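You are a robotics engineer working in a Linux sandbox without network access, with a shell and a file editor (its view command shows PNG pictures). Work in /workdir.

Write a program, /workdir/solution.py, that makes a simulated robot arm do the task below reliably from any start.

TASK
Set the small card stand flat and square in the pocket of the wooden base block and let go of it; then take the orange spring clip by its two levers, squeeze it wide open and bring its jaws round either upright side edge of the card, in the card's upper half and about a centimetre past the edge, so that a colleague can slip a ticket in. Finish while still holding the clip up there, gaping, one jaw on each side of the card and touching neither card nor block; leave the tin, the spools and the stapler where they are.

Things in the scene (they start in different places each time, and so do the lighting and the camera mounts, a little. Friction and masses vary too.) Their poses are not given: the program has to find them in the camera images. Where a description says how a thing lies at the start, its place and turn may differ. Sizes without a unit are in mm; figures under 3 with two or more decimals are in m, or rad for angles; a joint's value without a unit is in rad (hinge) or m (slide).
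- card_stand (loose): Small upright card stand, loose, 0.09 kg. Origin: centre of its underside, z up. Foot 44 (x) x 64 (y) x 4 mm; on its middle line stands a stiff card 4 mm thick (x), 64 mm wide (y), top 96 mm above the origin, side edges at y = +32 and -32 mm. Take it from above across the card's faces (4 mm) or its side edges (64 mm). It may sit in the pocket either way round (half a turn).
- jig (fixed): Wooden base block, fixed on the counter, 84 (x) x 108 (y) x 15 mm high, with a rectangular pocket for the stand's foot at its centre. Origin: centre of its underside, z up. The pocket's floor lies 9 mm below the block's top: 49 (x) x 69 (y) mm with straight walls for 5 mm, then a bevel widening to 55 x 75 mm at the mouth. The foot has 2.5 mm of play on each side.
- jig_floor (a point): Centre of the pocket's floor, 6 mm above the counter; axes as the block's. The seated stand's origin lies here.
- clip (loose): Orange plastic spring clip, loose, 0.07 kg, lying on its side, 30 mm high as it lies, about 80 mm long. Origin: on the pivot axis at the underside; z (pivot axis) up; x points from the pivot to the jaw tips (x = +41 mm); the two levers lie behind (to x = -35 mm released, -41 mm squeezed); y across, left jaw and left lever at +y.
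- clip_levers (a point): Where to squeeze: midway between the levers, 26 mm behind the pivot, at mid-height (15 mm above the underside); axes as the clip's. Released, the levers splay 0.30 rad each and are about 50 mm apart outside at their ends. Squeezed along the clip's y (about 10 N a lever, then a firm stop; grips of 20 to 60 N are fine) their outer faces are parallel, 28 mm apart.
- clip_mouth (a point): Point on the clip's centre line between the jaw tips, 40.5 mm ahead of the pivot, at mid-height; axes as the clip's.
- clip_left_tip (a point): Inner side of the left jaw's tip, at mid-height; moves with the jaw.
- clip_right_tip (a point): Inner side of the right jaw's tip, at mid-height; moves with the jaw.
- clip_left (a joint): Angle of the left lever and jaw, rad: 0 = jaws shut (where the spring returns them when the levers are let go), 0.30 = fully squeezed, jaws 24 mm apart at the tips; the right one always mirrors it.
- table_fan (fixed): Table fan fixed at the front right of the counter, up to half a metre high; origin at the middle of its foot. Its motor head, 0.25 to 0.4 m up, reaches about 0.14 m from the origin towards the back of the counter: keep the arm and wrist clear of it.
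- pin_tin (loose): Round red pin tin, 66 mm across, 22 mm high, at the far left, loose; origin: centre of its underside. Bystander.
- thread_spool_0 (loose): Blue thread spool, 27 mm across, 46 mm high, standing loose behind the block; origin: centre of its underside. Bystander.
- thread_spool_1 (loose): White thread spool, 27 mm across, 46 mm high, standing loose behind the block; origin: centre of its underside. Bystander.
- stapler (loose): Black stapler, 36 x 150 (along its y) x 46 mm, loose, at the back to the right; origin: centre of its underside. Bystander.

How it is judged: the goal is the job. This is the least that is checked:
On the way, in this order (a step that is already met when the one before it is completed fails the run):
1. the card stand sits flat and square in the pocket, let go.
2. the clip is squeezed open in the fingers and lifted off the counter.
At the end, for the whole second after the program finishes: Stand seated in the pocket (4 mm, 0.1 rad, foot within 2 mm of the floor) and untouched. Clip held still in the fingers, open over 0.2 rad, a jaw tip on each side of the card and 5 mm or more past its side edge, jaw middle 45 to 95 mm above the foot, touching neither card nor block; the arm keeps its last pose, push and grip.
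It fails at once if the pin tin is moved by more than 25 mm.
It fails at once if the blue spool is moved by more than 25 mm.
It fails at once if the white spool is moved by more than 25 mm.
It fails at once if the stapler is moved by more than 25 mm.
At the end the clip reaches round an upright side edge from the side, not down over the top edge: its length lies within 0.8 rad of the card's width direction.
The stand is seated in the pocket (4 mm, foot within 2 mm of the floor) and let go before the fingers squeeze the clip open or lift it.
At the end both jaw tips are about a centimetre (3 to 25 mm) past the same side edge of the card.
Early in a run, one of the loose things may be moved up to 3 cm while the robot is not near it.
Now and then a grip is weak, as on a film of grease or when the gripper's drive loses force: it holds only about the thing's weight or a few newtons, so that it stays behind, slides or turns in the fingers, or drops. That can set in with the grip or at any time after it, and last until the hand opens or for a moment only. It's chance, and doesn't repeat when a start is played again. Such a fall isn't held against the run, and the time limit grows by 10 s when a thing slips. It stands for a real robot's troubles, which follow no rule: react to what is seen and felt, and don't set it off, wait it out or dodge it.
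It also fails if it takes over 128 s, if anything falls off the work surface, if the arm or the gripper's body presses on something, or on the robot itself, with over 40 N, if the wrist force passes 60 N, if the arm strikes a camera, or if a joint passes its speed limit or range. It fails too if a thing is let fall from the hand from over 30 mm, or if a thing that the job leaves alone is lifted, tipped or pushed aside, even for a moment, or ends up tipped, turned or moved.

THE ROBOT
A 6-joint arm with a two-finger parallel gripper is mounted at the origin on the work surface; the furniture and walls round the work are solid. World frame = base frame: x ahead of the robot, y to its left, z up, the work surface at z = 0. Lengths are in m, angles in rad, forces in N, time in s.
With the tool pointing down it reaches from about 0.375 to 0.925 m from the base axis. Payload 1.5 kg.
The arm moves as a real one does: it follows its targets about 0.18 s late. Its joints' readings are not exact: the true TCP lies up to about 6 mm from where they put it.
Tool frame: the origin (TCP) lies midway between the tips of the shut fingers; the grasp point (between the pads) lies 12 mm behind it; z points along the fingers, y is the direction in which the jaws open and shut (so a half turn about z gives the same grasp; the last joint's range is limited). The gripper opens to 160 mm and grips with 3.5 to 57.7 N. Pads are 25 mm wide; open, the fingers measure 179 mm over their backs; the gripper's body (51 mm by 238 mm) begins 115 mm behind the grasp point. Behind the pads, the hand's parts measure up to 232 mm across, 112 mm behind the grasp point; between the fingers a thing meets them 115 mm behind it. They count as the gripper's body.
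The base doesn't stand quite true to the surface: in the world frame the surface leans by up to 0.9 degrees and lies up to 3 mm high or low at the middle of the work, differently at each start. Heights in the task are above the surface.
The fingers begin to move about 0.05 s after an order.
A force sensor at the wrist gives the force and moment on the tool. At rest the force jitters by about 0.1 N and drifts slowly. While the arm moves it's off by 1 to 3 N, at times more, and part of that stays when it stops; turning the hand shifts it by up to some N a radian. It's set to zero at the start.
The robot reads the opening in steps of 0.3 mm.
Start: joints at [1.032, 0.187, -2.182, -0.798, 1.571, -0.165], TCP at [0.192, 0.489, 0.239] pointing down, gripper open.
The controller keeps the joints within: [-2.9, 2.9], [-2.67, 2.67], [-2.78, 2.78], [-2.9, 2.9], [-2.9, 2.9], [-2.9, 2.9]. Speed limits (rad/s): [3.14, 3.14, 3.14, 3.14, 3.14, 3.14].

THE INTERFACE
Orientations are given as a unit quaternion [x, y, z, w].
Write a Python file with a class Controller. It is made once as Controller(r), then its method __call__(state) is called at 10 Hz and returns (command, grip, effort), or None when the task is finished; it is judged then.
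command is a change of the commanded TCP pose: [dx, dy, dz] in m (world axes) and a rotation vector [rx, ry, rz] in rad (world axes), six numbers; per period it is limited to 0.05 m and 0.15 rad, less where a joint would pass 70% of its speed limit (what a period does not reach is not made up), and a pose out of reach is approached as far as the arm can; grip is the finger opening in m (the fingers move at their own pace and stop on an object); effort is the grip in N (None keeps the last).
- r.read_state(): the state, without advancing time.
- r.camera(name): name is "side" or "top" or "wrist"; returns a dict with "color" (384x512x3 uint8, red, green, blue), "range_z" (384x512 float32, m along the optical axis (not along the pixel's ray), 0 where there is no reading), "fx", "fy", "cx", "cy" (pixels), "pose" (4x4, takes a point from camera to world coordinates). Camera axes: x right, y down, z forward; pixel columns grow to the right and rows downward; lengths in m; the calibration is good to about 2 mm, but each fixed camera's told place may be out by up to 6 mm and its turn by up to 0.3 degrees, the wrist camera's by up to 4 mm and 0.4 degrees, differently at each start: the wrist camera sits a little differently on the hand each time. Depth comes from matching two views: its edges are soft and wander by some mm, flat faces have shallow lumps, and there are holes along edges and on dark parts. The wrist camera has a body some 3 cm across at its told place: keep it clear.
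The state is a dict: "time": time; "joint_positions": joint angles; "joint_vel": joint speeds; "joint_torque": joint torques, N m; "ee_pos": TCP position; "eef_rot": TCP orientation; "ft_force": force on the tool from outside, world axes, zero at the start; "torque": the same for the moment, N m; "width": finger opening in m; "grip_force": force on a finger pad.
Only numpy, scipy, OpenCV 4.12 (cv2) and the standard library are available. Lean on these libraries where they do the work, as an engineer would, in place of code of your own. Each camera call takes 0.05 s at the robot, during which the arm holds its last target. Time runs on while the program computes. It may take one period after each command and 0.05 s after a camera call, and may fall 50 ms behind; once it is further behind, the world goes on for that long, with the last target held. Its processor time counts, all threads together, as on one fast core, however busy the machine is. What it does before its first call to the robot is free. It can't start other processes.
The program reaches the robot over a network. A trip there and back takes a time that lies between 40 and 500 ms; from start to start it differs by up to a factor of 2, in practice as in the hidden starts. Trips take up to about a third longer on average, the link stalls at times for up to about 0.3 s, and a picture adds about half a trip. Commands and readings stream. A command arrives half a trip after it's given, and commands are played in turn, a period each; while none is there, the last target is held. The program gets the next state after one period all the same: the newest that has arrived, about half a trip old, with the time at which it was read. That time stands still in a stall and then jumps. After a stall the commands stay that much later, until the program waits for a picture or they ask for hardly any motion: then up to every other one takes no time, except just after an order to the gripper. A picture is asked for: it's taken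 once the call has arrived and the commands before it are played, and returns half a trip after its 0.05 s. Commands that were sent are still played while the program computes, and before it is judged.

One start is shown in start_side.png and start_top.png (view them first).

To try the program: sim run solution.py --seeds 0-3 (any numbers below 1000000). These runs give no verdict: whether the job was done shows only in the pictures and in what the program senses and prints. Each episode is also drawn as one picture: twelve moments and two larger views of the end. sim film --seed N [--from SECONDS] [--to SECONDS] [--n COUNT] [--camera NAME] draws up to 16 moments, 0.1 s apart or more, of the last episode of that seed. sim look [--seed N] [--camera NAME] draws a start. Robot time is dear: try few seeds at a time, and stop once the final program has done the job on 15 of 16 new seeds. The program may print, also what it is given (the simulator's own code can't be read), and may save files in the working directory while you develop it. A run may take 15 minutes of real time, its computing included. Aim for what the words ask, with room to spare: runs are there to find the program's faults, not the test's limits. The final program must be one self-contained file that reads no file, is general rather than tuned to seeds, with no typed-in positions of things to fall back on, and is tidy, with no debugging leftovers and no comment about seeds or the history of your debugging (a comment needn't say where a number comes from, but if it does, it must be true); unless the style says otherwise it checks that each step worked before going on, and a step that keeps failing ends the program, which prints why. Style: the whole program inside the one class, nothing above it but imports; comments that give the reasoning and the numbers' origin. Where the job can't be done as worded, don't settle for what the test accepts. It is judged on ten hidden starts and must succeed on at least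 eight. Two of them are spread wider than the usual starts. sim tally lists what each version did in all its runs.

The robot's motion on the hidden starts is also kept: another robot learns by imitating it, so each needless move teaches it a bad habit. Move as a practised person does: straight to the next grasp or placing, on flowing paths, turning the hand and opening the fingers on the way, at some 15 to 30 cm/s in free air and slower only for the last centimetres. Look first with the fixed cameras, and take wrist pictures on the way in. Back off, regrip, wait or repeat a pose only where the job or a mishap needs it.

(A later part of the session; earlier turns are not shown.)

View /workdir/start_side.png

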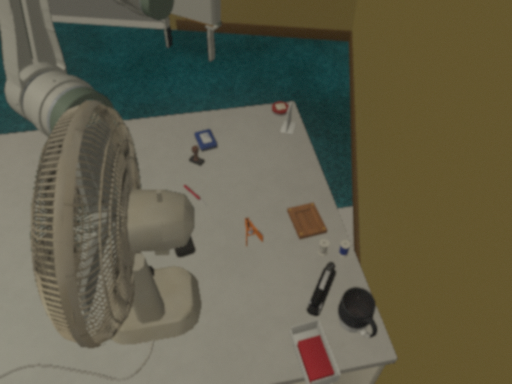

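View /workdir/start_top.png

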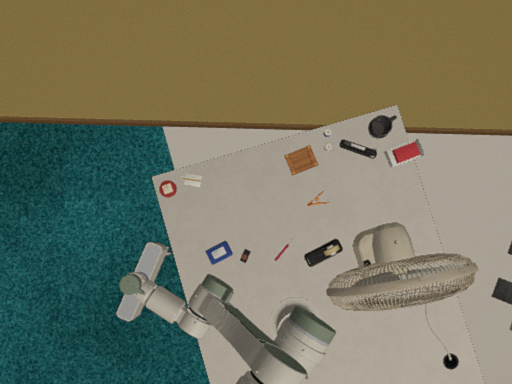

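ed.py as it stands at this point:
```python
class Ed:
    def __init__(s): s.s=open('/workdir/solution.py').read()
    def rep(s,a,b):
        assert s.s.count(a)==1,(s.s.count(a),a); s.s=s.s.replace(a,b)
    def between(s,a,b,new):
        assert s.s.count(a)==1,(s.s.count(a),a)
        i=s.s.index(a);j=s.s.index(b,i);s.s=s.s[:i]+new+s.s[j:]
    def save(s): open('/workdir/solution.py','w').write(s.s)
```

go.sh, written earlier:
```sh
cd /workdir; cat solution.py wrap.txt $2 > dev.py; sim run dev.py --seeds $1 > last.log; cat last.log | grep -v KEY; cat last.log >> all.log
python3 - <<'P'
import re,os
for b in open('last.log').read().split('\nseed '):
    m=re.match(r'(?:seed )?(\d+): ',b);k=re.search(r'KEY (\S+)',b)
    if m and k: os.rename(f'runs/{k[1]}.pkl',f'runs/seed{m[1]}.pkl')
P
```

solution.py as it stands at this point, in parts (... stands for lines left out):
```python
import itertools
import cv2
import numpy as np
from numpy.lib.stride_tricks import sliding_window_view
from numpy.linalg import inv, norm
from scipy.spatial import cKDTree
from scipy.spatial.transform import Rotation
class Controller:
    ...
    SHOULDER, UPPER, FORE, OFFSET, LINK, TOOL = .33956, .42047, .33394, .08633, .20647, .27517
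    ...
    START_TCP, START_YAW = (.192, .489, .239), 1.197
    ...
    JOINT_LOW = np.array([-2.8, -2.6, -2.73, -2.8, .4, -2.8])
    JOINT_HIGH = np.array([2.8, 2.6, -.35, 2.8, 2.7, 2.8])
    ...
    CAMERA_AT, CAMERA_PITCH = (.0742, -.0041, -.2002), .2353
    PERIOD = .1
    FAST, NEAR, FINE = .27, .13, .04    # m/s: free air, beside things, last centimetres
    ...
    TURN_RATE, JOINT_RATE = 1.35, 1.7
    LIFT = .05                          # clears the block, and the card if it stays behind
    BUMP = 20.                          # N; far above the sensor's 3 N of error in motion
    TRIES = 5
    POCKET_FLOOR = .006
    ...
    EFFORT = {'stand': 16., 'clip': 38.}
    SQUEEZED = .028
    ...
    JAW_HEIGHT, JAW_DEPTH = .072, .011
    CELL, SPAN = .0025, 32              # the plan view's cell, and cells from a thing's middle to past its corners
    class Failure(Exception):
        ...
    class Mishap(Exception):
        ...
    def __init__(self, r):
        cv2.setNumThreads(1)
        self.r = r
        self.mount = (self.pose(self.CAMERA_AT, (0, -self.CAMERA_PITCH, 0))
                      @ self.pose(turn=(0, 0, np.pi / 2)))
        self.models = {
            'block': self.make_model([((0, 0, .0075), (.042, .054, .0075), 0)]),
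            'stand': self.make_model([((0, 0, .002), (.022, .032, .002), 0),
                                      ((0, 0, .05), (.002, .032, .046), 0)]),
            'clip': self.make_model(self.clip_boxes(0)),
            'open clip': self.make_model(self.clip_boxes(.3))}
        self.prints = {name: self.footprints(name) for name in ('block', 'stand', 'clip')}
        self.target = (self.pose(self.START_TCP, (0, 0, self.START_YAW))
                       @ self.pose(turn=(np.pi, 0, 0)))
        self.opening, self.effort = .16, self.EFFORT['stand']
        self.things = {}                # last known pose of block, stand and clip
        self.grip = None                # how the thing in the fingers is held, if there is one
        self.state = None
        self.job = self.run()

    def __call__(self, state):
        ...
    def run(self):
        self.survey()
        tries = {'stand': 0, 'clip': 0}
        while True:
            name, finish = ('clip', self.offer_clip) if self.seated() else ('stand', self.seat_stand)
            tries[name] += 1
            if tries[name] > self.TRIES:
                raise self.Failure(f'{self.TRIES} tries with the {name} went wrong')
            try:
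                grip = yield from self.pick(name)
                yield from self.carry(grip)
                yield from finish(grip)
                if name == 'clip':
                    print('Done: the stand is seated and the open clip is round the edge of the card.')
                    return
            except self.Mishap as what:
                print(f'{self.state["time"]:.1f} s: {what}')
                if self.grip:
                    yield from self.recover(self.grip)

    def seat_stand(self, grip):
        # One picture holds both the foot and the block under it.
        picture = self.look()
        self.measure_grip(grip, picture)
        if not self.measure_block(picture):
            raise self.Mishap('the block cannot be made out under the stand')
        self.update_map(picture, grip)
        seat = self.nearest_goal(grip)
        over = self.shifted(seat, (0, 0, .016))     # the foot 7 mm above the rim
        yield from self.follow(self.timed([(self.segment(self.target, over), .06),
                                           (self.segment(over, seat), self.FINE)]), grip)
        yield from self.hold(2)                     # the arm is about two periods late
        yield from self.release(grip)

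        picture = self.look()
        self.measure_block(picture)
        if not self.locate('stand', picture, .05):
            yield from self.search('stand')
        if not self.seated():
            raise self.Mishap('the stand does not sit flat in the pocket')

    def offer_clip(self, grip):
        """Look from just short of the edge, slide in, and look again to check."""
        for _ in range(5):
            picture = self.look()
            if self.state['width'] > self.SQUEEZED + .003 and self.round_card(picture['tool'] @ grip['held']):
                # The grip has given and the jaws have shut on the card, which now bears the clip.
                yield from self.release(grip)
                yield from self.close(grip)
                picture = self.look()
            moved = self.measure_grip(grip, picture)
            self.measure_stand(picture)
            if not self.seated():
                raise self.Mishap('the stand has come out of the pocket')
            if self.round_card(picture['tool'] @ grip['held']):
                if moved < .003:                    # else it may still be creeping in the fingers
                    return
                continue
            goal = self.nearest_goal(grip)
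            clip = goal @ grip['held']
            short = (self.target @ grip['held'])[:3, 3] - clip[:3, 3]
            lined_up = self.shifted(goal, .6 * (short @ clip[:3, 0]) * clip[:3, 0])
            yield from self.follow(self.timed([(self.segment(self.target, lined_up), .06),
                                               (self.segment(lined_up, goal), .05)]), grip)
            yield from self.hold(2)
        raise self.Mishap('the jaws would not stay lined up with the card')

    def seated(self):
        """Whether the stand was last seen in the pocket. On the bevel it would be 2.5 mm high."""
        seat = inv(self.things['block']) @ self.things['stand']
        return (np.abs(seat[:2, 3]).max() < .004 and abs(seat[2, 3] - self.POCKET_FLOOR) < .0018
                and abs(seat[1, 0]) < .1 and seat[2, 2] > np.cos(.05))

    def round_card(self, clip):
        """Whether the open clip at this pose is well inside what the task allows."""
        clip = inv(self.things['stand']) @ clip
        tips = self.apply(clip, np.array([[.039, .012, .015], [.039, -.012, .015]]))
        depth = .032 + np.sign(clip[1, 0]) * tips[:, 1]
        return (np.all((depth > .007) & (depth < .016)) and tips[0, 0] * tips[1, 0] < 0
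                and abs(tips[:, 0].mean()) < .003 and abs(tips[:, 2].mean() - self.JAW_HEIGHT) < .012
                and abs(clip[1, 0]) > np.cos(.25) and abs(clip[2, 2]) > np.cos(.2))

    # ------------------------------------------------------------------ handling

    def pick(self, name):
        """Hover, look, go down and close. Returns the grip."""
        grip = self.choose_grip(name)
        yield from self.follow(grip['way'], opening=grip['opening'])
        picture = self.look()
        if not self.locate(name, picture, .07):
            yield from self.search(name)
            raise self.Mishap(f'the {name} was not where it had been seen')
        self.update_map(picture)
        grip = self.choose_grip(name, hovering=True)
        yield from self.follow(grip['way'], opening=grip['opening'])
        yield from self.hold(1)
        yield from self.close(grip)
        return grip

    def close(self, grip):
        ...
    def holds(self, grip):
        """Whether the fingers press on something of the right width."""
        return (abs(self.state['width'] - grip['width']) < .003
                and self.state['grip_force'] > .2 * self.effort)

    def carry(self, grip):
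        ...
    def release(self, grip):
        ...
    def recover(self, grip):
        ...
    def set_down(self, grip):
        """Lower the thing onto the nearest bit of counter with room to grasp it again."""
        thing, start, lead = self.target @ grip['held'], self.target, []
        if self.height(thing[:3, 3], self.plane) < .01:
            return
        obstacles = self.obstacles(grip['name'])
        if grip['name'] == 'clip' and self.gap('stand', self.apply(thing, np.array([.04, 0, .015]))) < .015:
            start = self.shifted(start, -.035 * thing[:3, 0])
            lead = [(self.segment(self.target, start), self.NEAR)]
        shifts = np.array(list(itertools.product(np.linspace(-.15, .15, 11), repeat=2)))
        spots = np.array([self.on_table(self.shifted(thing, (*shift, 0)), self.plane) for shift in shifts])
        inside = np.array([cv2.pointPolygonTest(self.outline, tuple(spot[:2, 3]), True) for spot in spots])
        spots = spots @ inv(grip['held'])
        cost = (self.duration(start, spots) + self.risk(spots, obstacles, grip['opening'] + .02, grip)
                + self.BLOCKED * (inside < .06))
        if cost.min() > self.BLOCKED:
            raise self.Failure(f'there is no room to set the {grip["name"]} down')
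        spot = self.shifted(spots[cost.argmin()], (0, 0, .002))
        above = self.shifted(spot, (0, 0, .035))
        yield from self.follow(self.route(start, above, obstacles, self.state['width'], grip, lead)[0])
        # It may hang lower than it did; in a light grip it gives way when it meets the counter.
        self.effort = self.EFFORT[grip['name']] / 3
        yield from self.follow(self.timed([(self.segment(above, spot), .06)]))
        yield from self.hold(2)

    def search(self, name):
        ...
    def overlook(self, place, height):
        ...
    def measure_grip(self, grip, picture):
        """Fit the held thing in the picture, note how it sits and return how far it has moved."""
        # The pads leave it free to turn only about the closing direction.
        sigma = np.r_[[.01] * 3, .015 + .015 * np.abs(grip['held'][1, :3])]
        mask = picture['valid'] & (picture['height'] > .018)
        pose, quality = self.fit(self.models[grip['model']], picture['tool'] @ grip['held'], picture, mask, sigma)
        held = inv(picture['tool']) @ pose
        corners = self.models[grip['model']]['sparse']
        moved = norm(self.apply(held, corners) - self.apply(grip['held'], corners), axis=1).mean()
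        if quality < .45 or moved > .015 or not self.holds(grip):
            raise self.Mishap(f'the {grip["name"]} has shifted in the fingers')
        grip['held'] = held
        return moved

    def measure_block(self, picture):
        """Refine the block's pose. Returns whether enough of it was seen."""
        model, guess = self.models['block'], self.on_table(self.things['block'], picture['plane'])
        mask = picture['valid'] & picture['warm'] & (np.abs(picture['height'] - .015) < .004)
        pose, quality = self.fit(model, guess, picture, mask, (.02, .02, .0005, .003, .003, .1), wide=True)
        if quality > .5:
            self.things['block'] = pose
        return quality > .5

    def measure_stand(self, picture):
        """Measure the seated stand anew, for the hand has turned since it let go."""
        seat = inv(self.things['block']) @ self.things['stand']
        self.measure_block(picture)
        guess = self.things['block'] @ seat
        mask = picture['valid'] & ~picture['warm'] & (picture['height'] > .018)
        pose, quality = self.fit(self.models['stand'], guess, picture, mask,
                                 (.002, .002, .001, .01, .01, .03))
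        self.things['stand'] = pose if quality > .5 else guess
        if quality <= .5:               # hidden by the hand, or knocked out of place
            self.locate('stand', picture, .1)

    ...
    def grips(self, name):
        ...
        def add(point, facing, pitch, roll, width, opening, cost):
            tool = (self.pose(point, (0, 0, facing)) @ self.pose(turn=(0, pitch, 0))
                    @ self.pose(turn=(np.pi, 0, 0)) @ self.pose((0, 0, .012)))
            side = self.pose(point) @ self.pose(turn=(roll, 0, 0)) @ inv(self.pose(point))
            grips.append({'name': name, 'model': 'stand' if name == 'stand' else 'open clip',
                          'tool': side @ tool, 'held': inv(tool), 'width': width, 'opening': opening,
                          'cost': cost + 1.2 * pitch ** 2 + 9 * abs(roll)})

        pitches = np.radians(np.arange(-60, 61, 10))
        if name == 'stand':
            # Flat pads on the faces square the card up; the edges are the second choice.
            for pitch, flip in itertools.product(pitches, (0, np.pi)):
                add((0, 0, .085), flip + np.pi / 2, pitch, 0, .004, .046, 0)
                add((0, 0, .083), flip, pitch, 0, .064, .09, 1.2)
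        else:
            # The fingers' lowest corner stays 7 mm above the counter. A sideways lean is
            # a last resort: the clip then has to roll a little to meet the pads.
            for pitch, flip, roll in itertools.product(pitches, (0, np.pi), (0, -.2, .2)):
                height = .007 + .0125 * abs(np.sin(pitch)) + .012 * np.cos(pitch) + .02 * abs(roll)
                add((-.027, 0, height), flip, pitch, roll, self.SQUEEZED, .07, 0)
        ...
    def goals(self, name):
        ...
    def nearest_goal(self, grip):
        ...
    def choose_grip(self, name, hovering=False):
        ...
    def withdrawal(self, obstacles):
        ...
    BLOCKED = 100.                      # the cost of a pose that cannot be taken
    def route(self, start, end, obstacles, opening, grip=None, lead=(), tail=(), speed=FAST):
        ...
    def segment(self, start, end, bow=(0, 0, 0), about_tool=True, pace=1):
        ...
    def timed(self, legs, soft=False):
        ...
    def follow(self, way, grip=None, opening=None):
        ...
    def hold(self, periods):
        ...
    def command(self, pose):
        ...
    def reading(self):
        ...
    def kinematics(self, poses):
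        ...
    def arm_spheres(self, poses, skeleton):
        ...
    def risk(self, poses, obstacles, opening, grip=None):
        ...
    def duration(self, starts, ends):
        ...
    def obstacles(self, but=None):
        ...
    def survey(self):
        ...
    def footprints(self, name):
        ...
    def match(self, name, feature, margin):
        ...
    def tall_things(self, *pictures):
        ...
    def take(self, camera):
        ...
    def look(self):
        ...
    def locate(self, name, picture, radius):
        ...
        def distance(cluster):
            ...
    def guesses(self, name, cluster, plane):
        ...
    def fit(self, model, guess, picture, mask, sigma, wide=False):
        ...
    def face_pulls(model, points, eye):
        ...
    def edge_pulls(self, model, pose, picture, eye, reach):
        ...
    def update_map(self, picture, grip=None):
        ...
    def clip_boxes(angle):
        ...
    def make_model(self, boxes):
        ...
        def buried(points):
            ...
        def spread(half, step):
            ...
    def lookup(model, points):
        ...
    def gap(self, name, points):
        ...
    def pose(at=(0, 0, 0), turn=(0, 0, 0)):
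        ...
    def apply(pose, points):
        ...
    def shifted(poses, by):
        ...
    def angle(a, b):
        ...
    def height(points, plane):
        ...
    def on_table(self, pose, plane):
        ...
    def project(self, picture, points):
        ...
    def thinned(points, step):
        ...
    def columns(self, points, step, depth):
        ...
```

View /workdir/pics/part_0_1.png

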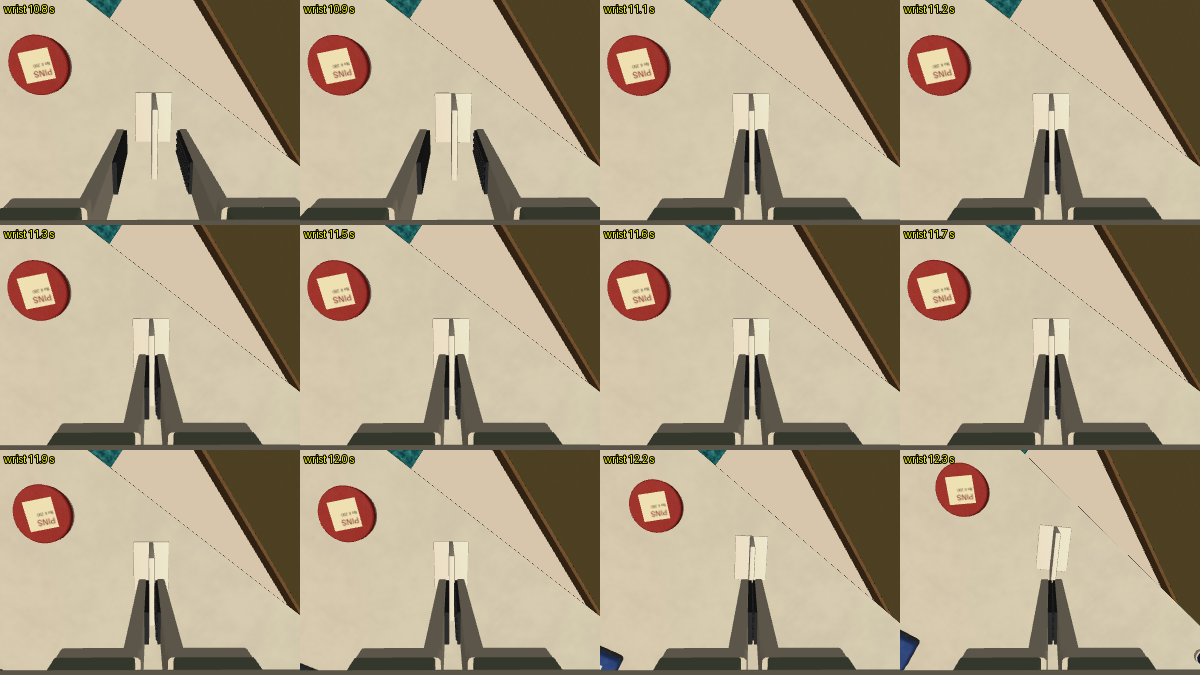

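```bash
cd /workdir; python3 - <<'E'
from ed import Ed
e=Ed()
e.rep('''        tries = {'stand': 0, 'clip': 0}
        while True:
            name, finish = ('clip', self.offer_clip) if self.seated() else ('stand', self.seat_stand)
''','''        tries, grip = {'stand': 0, 'clip': 0}, None
        while True:
            name, finish = ('clip', self.offer_clip) if self.placed else ('stand', self.seat_stand)
''')
e.rep("grip = yield from self.pick(name)","grip = yield from self.pick(name, grip)")
e.rep("        self.state = None\n","        self.placed = False             # whether the stand has been seen to sit in the pocket\n        self.state = None\n")
e.rep('''                                           (self.segment(over, seat), self.FINE)]), grip)''','''                                           (self.segment(over, seat), self.FINE)]))''')
e.rep('''        if not self.seated():
            raise self.Mishap('the stand does not sit flat''','''        self.placed = self.seated()
        if not self.placed:
            raise self.Mishap('the stand does not sit flat''')
e.rep('''            if not self.seated():
                raise self.Mishap('the stand has come''','''            self.placed = self.seated(slack=2)      # from here only part of it is in view
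            if not self.placed:
                raise self.Mishap('the stand has come''')
e.between("    def seated(self):","    def round_card",'''    def seated(self, slack=1):
        """Whether the stand is in the pocket. With one edge of its foot caught on the bevel,
        5 mm up, it would stand 2.5 mm high and lean by at least 5 / 64 rad."""
        seat = inv(self.things['block']) @ self.things['stand']
        return (np.abs(seat[:2, 3]).max() < .004 * slack and abs(seat[1, 0]) < .1 * slack
                and abs(seat[2, 3] - self.POCKET_FLOOR) < .002 * slack and seat[2, 2] > np.cos(.05))

''')
e.between("    def pick(self, name):","    def close",'''    def pick(self, name, last):
        """Hover, look, go down and close. Returns the grip; last is the one used before."""
        grasp = self.things[name] @ last['tool'] if last and last['name'] == name else None
        if (grasp is not None and norm(grasp[:3, 3] - self.target[:3, 3]) < .012
                and self.angle(grasp, self.target) < .15):
            # After a failed grip the thing is still between the fingers: just take it again.
            grip = dict(last, held=last['meant'], way=self.timed([(self.segment(self.target, grasp), self.FINE)]))
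        else:
            grip = self.choose_grip(name)
            yield from self.follow(grip['way'], opening=grip['opening'])
            picture = self.look()
            if not self.locate(name, picture, .07):
                yield from self.search(name)
                raise self.Mishap(f'the {name} was not where it had been seen')
            self.update_map(picture)
            grip = self.choose_grip(name, hovering=True)
        yield from self.follow(grip['way'], opening=grip['opening'])
        yield from self.hold(1)
        yield from self.close(grip)
        return grip

''')
e.rep('''        """Whether the fingers press on something of the right width."""''','''        """Whether the fingers press, about as hard as ordered, on something of the right width."""''')
e.rep("> .2 * self.effort","> .55 * self.effort")
e.rep('''        if self.height(thing[:3, 3], self.plane) < .01:
            return
''','''        height = self.height(thing[:3, 3], self.plane)
        if height < .01:
            return
''')
e.between("        shifts = np.array(list(itertools","        # It may hang lower",'''        shifts = np.array(list(itertools.product(np.linspace(-.15, .15, 11), repeat=2)))
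        spots = np.array([self.on_table(self.shifted(thing, (*shift, 0)), self.plane) for shift in shifts])
        # Keep off the counter's edge, unless it has only just been lifted from there.
        at_edge = np.array([cv2.pointPolygonTest(self.outline, tuple(spot[:2, 3]), True) < .06
                            and norm(spot[:2, 3] - self.things[grip['name']][:2, 3]) > .015 for spot in spots])
        spots = spots @ inv(grip['held'])
        cost = (3 * self.duration(start, spots) + self.risk(spots, obstacles, grip['opening'], grip)
                + self.BLOCKED * at_edge)
        if cost.min() > self.BLOCKED:
            raise self.Failure(f'there is no room to set the {grip["name"]} down')
        spot, above = self.shifted(spots[cost.argmin()], (0, 0, .002)), start
        if lead or norm(spot[:2, 3] - start[:2, 3]) > .01:
            above = self.shifted(spot, (0, 0, min(height, .035)))
            yield from self.follow(self.route(start, above, obstacles, self.state['width'], grip, lead)[0])
''')
e.rep("(self.segment(above, spot), .06)","(self.segment(above, spot), .08)")
e.between("        # The pads leave it free to turn only","        corners = self",'''        model, mask = self.models[grip['model']], picture['valid'] & (picture['height'] > .018)
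        pose, quality = self.fit(model, picture['tool'] @ grip['held'], picture, mask, [.01] * 3 + [.02] * 3)
        # If that does not match, it may have turned between the pads.
        for turn in np.r_[np.zeros((1, 3)), .2 * np.eye(3), -.2 * np.eye(3)]:
            if quality > .55:
                break
            guess = picture['tool'] @ self.pose(turn=turn) @ grip['held']
            pose, quality = max((pose, quality), self.fit(model, guess, picture, mask, [.01] * 3 + [.15] * 3),
                                key=lambda fit: fit[1])
        held = inv(picture['tool']) @ pose
''')
e.rep("corners = self.models[grip['model']]['sparse']","corners = model['sparse']")
e.between("        pose, quality = self.fit(model, guess, picture, mask, (.02, .02, .0005","        if quality > .5:\n            self.things['block']",'''        # From a poor guess the fit can settle on a neighbouring edge; then start from beside it.
        pose, quality = guess, 0
        for shift in ((0, 0, 0), (.009, 0, 0), (-.009, 0, 0), (0, .009, 0), (0, -.009, 0)):
            pose, quality = max((pose, quality), self.fit(model, guess @ self.pose(shift), picture, mask,
                                                          (.02, .02, .0005, .003, .003, .1), wide=True),
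                                key=lambda fit: fit[1])
            if quality > .88:
                break
''')
e.rep("(.002, .002, .001, .01, .01, .03))","(.003, .003, .0005, .01, .01, .03))")
e.rep('''            grips.append({'name': name, 'model': 'stand' if name == 'stand' else 'open clip',
                          'tool': side @ tool, 'held': inv(tool), 'width': width, 'opening': opening,
                          'cost': cost + 1.2 * pitch ** 2 + 9 * abs(roll)})''','''            # The levers' ends stay put on the pads, so squeezing moves the clip forward.
            held = inv(side @ tool) @ self.pose((.005 if name == 'clip' else 0, 0, 0))
            grips.append({'name': name, 'model': 'stand' if name == 'stand' else 'open clip',
                          'tool': side @ tool, 'meant': held, 'held': held, 'width': width,
                          'opening': opening, 'cost': cost + 1.2 * pitch ** 2 + 20 * abs(roll)})''')
e.rep("add((-.027, 0, height)","add((-.023, 0, height)")
e.rep("a last resort: the clip then has to roll a little to meet the pads.","a last resort: the clip then sits askew between the pads.")
e.save()
E
cat > drop.txt <<'E'

Dev = Controller
class Controller(Dev):
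    """test only: lets go of each thing once in mid carry"""
    dropped = ()
    def carry(s, grip):
        first = grip['name'] not in s.dropped
        s.dropped += (grip['name'],)
        n = 0; when = 7 + int(s.P[0]['pic']['pose'][0, 3] * 1e5) % 7
        for c in Dev.carry(s, grip):
            n += 1
            if first and when <= n < when + 2:
                c = (c[0], grip['width'] + .03, c[2]); print('  DROP', n)
            yield c
E
bash go.sh 2-5 drop.txt
```

```text
seed 2: ran (36.48 s, 1.23 s of it while the program computed)
  peaks (forces smoothed over 0.04 s; joint_speed as a share of its limit): {'wrist_N': 6.71, 'joint_speed': 0.33}
  printed:
      grip stand at [0.488 0.325 0.005] w4 lean 1 az -109 n=17 cpu 0.14
      4.0 fit stand q=0.96 d=[ 0.2 -6.1 -1.6] rot=[0.7 0.2 4.4]
      grip stand at [0.486 0.319 0.008] w4 lean 1 az -140 n=10 cpu 0.13
      DROP 10
      DROP 11
    7.6 s: the grip on the stand has given
      9.5 fit stand q=0.53 d=[-0.   0.   0.1] rot=[-0.7 -0.6  3.5]
      grip stand at [0.471 0.224 0.006] w4 lean 1 az -151 n=10 cpu 0.14
      11.4 fit stand q=0.87 d=[-0.3 -7.9 -3.3] rot=[-0.3  0.6  3. ]
      grip stand at [0.475 0.232 0.004] w4 lean 2 az -161 n=10 cpu 0.14
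      15.8 fit stand q=0.95 d=[-0.6 -0.9  2.7] rot=[ 0.2  0.1 -0.4]
      15.8 fit block q=0.87 d=[-1.3  9.6 -0.7] rot=[ 0.  -0.   2.7]
      15.8 fit block q=0.86 d=[-10.3   9.6  -0.7] rot=[ 0.  -0.   2.7]
      15.8 fit block q=0.86 d=[ 7.7  9.6 -0.7] rot=[ 0.  -0.   2.7]
      15.8 fit block q=0.86 d=[-1.3  0.6 -0.7] rot=[ 0.  -0.   2.6]
      15.8 fit block q=0.87 d=[-1.3 18.6 -0.7] rot=[ 0.  -0.   2.7]
      18.2 fit block q=1.00 d=[ 0.2 -0.5 -0.8] rot=[ 0. -0. -0.]
      18.2 fit stand q=0.94 d=[ 1.2 -5.   5.9] rot=[ 0.2  0.1 -3.1]
      grip clip at [ 0.545 -0.14  -0.001] w28 lean 30 az -24 n=21 cpu 0.15
      21.3 fit clip q=0.70 d=[-3.4 -0.8 -1.7] rot=[ 0.8 -1.   5.4]
      grip clip at [ 0.549 -0.119  0.004] w28 lean 30 az -25 n=10 cpu 0.12
      DROP 10
      DROP 11
    24.9 s: the grip on the clip has given
      26.8 fit clip q=0.72 d=[-1.8 -0.8 -1.8] rot=[-2.  -1.6 -0.5]
      grip clip at [ 0.487 -0.088  0.004] w28 lean 15 az -31 n=9 cpu 0.19
      28.6 fit clip q=0.77 d=[-2.2  0.4 -1.6] rot=[ 1.9  1.5 -2.9]
      grip clip at [ 0.483 -0.088  0.003] w28 lean 19 az 17 n=10 cpu 0.10
      32.9 fit open clip q=0.52 d=[ 0.8  1.  -1.5] rot=[0.2 1.5 1.4]
      32.9 fit open clip q=0.54 d=[ 0.4  0.3 -1.3] rot=[0.1 2.9 3.2]
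      32.9 fit open clip q=0.55 d=[ 0.4  0.8 -1.6] rot=[-9.7  3.1  6.2]
      32.9 fit open clip q=0.57 d=[-2.6  0.9 -7.7] rot=[ 0.9 13.8  2.4]
      32.9 fit block q=1.00 d=[-0.1 -0.5 -0.5] rot=[-0.  0.  0.]
      32.9 fit stand q=0.87 d=[ 0.3  0.4 -0.3] rot=[-0.2 -0.2  0.1]
      34.9 fit open clip q=0.56 d=[ 0.1 -0.   0.2] rot=[0.1 0.2 0.2]
      34.9 fit block q=1.00 d=[-0.1 -0.  -1.1] rot=[-0.  -0.  -0.1]
      34.9 fit stand q=0.99 d=[-0.3  0.   0.1] rot=[ 0.5  0.1 -0. ]
    Done: the stand is seated and the open clip is round the edge of the card.
      seat [-1.   1.   6.6] 0.009
seed 3: ran (29.91 s, 1.24 s of it while the program computed)
  peaks (forces smoothed over 0.04 s; joint_speed as a share of its limit): {'wrist_N': 6.61, 'joint_speed': 0.29}
  printed:
      grip stand at [ 0.448  0.305 -0.006] w4 lean 1 az -180 n=17 cpu 0.14
      3.2 fit stand q=0.96 d=[ 0.3 -2.3 -1.4] rot=[0.5 0.1 4.2]
      grip stand at [0.452 0.31  0.005] w4 lean 1 az -155 n=9 cpu 0.12
      DROP 13
      DROP 14
    6.5 s: the grip on the stand has given
      7.7 fit stand q=0.75 d=[-0.9 -3.2  0.5] rot=[1.3 0.  0.5]
      grip stand at [0.496 0.193 0.004] w4 lean 2 az -166 n=8 cpu 0.15
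      9.1 fit stand q=0.83 d=[-0.1 -6.7 -0.9] rot=[-1.  -0.7  0.4]
      grip stand at [0.497 0.193 0.005] w4 lean 1 az -162 n=10 cpu 0.12
      12.6 fit stand q=0.94 d=[ 0.4 -0.8 -0.1] rot=[ 0.1 -0.1 -0.3]
      12.6 fit block q=1.00 d=[ 4.5  4.1 -0.6] rot=[ 0.   0.  -2.9]
      14.3 fit block q=1.00 d=[-0.2 -0.2 -0.5] rot=[ 0.1 -0.   0. ]
      14.3 fit stand q=0.90 d=[1.4 3.8 6.3] rot=[-0.4  0.  15.2]
      grip clip at [ 0.56  -0.12  -0.005] w28 lean 10 az 95 n=16 cpu 0.25
      16.6 fit clip q=0.90 d=[-0.1 -0.  -1.7] rot=[-0.1 -0.5 -3.5]
      grip clip at [ 0.562 -0.113  0.005] w28 lean 10 az 95 n=9 cpu 0.21
      DROP 13
      DROP 14
    20.0 s: the grip on the clip has given
      21.1 fit clip q=0.95 d=[ 0.6 -0.  -1.9] rot=[-0.  -2.4  3.2]
      grip clip at [0.472 0.062 0.003] w28 lean 11 az -114 n=12 cpu 0.15
      22.9 fit clip q=0.91 d=[-2.  -1.2 -1.4] rot=[-0.9  1.3  3.1]
      grip clip at [0.472 0.062 0.003] w28 lean 11 az -114 n=10 cpu 0.15
      26.8 fit open clip q=0.66 d=[ 0.7 -0.2 -1.3] rot=[-0.   0.9  0.1]
      26.8 fit block q=1.00 d=[-0.1 -0.3 -0.5] rot=[-0.   0.  -0.1]
      26.8 fit stand q=0.95 d=[ 0.3 -0.   0.1] rot=[ 0.2  0.  -0.3]
      28.4 fit open clip q=0.62 d=[ 0.2 -0.1  0.4] rot=[-0.   0.5  0. ]
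      28.4 fit block q=1.00 d=[ 0.  -0.  -0.7] rot=[-0. -0.  0.]
      28.4 fit stand q=0.90 d=[-0.3  0.1  0.3] rot=[-0.1 -0.1  0.1]
    Done: the stand is seated and the open clip is round the edge of the card.
      seat [ 0.4 -0.1  7.1] -0.005
seed 4: ran (32.1 s, 1.25 s of it while the program computed)
  peaks (forces smoothed over 0.04 s; joint_speed as a share of its limit): {'wrist_N': 5.04, 'joint_speed': 0.29}
  printed:
      grip stand at [ 0.572  0.232 -0.001] w4 lean 1 az 0 n=22 cpu 0.17
      4.0 fit stand q=0.95 d=[ 0.4 -8.9 -0.6] rot=[ 0.4  0.2 -4.1]
      grip stand at [0.58  0.226 0.004] w4 lean 0 az 53 n=9 cpu 0.14
      DROP 8
      DROP 9
    7.0 s: the grip on the stand has given
      8.4 fit stand q=0.49 d=[ 0.6 -2.9 -0.5] rot=[ 0.5  0.3 -3. ]
      8.4 fit stand q=0.45 d=[ 0.8 -2.8 -0.4] rot=[0.4 0.1 6.9]
      8.4 fit stand q=0.56 d=[ 0.4 -0.1 -0.5] rot=[  0.5   0.2 -13. ]
      grip stand at [0.563 0.193 0.004] w4 lean 10 az -113 n=8 cpu 0.14
      10.0 fit stand q=0.98 d=[-0.  -4.4 -2.2] rot=[-0.2 -0.1 -3.2]
      grip stand at [0.567 0.202 0.004] w4 lean 10 az -113 n=10 cpu 0.13
      13.8 fit stand q=0.92 d=[ 0.4 -0.6  0.1] rot=[ 0.2  0.3 -0.1]
      13.8 fit block q=1.00 d=[-11.    2.6  -0.6] rot=[-0.  -0.   2.2]
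      15.8 fit block q=1.00 d=[ 0.  -0.1 -0.7] rot=[-0.1 -0.   0.1]
      15.8 fit stand q=0.99 d=[-0.1  0.9  6.3] rot=[ 0.1  0.1 -3.3]
      grip clip at [ 0.622 -0.2   -0.002] w28 lean 20 az 73 n=21 cpu 0.14
      18.6 fit clip q=0.82 d=[-1.1 -2.  -1.2] rot=[-0.4 -0.1 -2.7]
      grip clip at [ 0.629 -0.208  0.005] w28 lean 21 az 77 n=9 cpu 0.15
      DROP 8
      DROP 9
    21.6 s: the grip on the clip has given
      23.1 fit clip q=0.84 d=[-3.4 -1.2 -1.8] rot=[-0.3 -0.5 -1.3]
      grip clip at [ 0.591 -0.186  0.005] w28 lean 20 az 88 n=8 cpu 0.17
      24.6 fit clip q=0.87 d=[-1.2  0.3 -1.6] rot=[-0.  -0.3 -1.7]
      grip clip at [ 0.59  -0.186  0.005] w28 lean 20 az 88 n=10 cpu 0.18
      28.8 fit open clip q=0.59 d=[ 0.1 -0.1 -0.8] rot=[-0.1  1.6  0.4]
      28.8 fit block q=1.00 d=[ 0.4  0.4 -0.3] rot=[-0.   0.  -0.1]
      28.8 fit stand q=0.50 d=[-0.3  2.1 -0.2] rot=[-0.2  0.3  1.1]
      28.8 fit stand q=0.20 d=[-1.9 16.3  5.8] rot=[-1.8 -3.2 16.4]
      28.8 fit stand q=0.25 d=[-2.3 11.6  4.6] rot=[-3.5 -0.5  5.4]
      28.8 fit stand q=0.27 d=[-0.   9.9  4.8] rot=[-3.7 -0.3 -4.2]
      28.8 fit stand q=0.30 d=[-2.7  4.5  4.8] rot=[ -1.3  -1.4 -10.1]
      28.8 fit stand q=0.30 d=[-4.2  5.1  4.6] rot=[-0.4 -0.2  1.4]
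      28.8 fit stand q=0.20 d=[ 2.3 -8.3  3.9] rot=[0.6 1.1 3.1]
      30.6 fit open clip q=0.61 d=[0.  0.  0.3] rot=[0.  0.5 0. ]
      30.6 fit block q=1.00 d=[-0.1 -0.1 -0.6] rot=[-0.   0.   0.1]
      30.6 fit stand q=0.92 d=[0.  0.2 0.2] rot=[ 0.2 -0.   0. ]
    Done: the stand is seated and the open clip is round the edge of the card.
      seat [-1.2  0.8  7.2] 0.011
seed 5: ran (26.02 s, 1.15 s of it while the program computed)
  peaks (forces smoothed over 0.04 s; joint_speed as a share of its limit): {'wrist_N': 1.39, 'joint_speed': 0.39}
  printed:
      grip stand at [ 0.478 -0.24  -0.008] w4 lean 40 az -8 n=34 cpu 0.14
      6.5 fit stand q=0.01 d=[-2.7 18.5  8.1] rot=[-2.1  0.5  4.2]
      6.5 fit stand q=0.05 d=[-2.8 16.4  7.6] rot=[-2.1  1.9 -4.3]
      6.5 fit stand q=0.09 d=[-0.9 15.2  8.3] rot=[-2.6 -1.4  5.6]
      8.2 fit stand q=0.96 d=[-1.1 -5.6 -0. ] rot=[0.3 0.3 3.2]
    8.2 s: the stand was not where it had been seen
      grip stand at [ 0.501 -0.26  -0.005] w4 lean 40 az -7 n=8 cpu 0.15
      10.6 fit stand q=0.16 d=[19.  -9.5  7.3] rot=[  0.6  -5.3 -11.3]
      10.6 fit stand q=0.09 d=[12.3 -9.6  8.4] rot=[-1.1 -1.5  3.4]
      10.6 fit stand q=0.09 d=[10.1 -3.3 13.9] rot=[  4.6  -2.2 -36.8]
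      12.2 fit stand q=0.87 d=[-0.7 -8.7 -0.3] rot=[0.9 0.2 2.9]
    12.2 s: the stand was not where it had been seen
      grip stand at [ 0.5   -0.259 -0.005] w4 lean 40 az -7 n=8 cpu 0.15
      14.6 fit stand q=0.13 d=[-8.7 -8.8  6. ] rot=[-0.8  4.2 16.8]
      14.6 fit stand q=0.12 d=[-8.1 -7.3  7.6] rot=[ 0.2  3.5 24.3]
      14.6 fit stand q=0.14 d=[-13.6 -10.1   7.4] rot=[-1.8  4.9 16.6]
      16.2 fit stand q=0.88 d=[-0.5 -7.1 -0.1] rot=[0.9 0.2 3. ]
    16.2 s: the stand was not where it had been seen
      grip stand at [ 0.501 -0.259 -0.005] w4 lean 40 az -7 n=8 cpu 0.13
      18.6 fit stand q=0.08 d=[ 11.4 -10.    7.8] rot=[ -0.6  -4.7 -33.6]
      18.6 fit stand q=0.09 d=[ 6.1 -4.8  7.8] rot=[ -3.2  -2.5 -25.1]
      18.6 fit stand q=0.10 d=[-10.6   2.5   9. ] rot=[-2.8 -5.9  9.8]
      20.2 fit stand q=0.83 d=[  0.3 -12.3   0. ] rot=[1.  0.2 3. ]
    20.2 s: the stand was not where it had been seen
      grip stand at [ 0.5   -0.259 -0.005] w4 lean 40 az -7 n=8 cpu 0.15
      22.8 fit stand q=0.06 d=[-8.9 -1.6  9.2] rot=[-3.1  1.8  4.1]
      22.8 fit stand q=0.15 d=[-10.9  -2.5   7.5] rot=[-2.4 -6.1  8.5]
      22.8 fit stand q=0.12 d=[-16.3 -10.2   8.5] rot=[1.4 5.7 7.6]
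      24.4 fit stand q=0.88 d=[  0.5 -10.2  -0.1] rot=[0.8 0.1 3. ]
    24.4 s: the stand was not where it had been seen
    Stopped: 5 tries with the stand went wrong
      seat [ 25.4 356.2   2.5] -0.997
seed 2 drawn, picture: /workdir/pics/film_32_2.png
seed 3 drawn, picture: /workdir/pics/film_32_3.png
seed 4 drawn, picture: /workdir/pics/film_32_4.png
seed 5 drawn, picture: /workdir/pics/film_32_5.png
4 run
```

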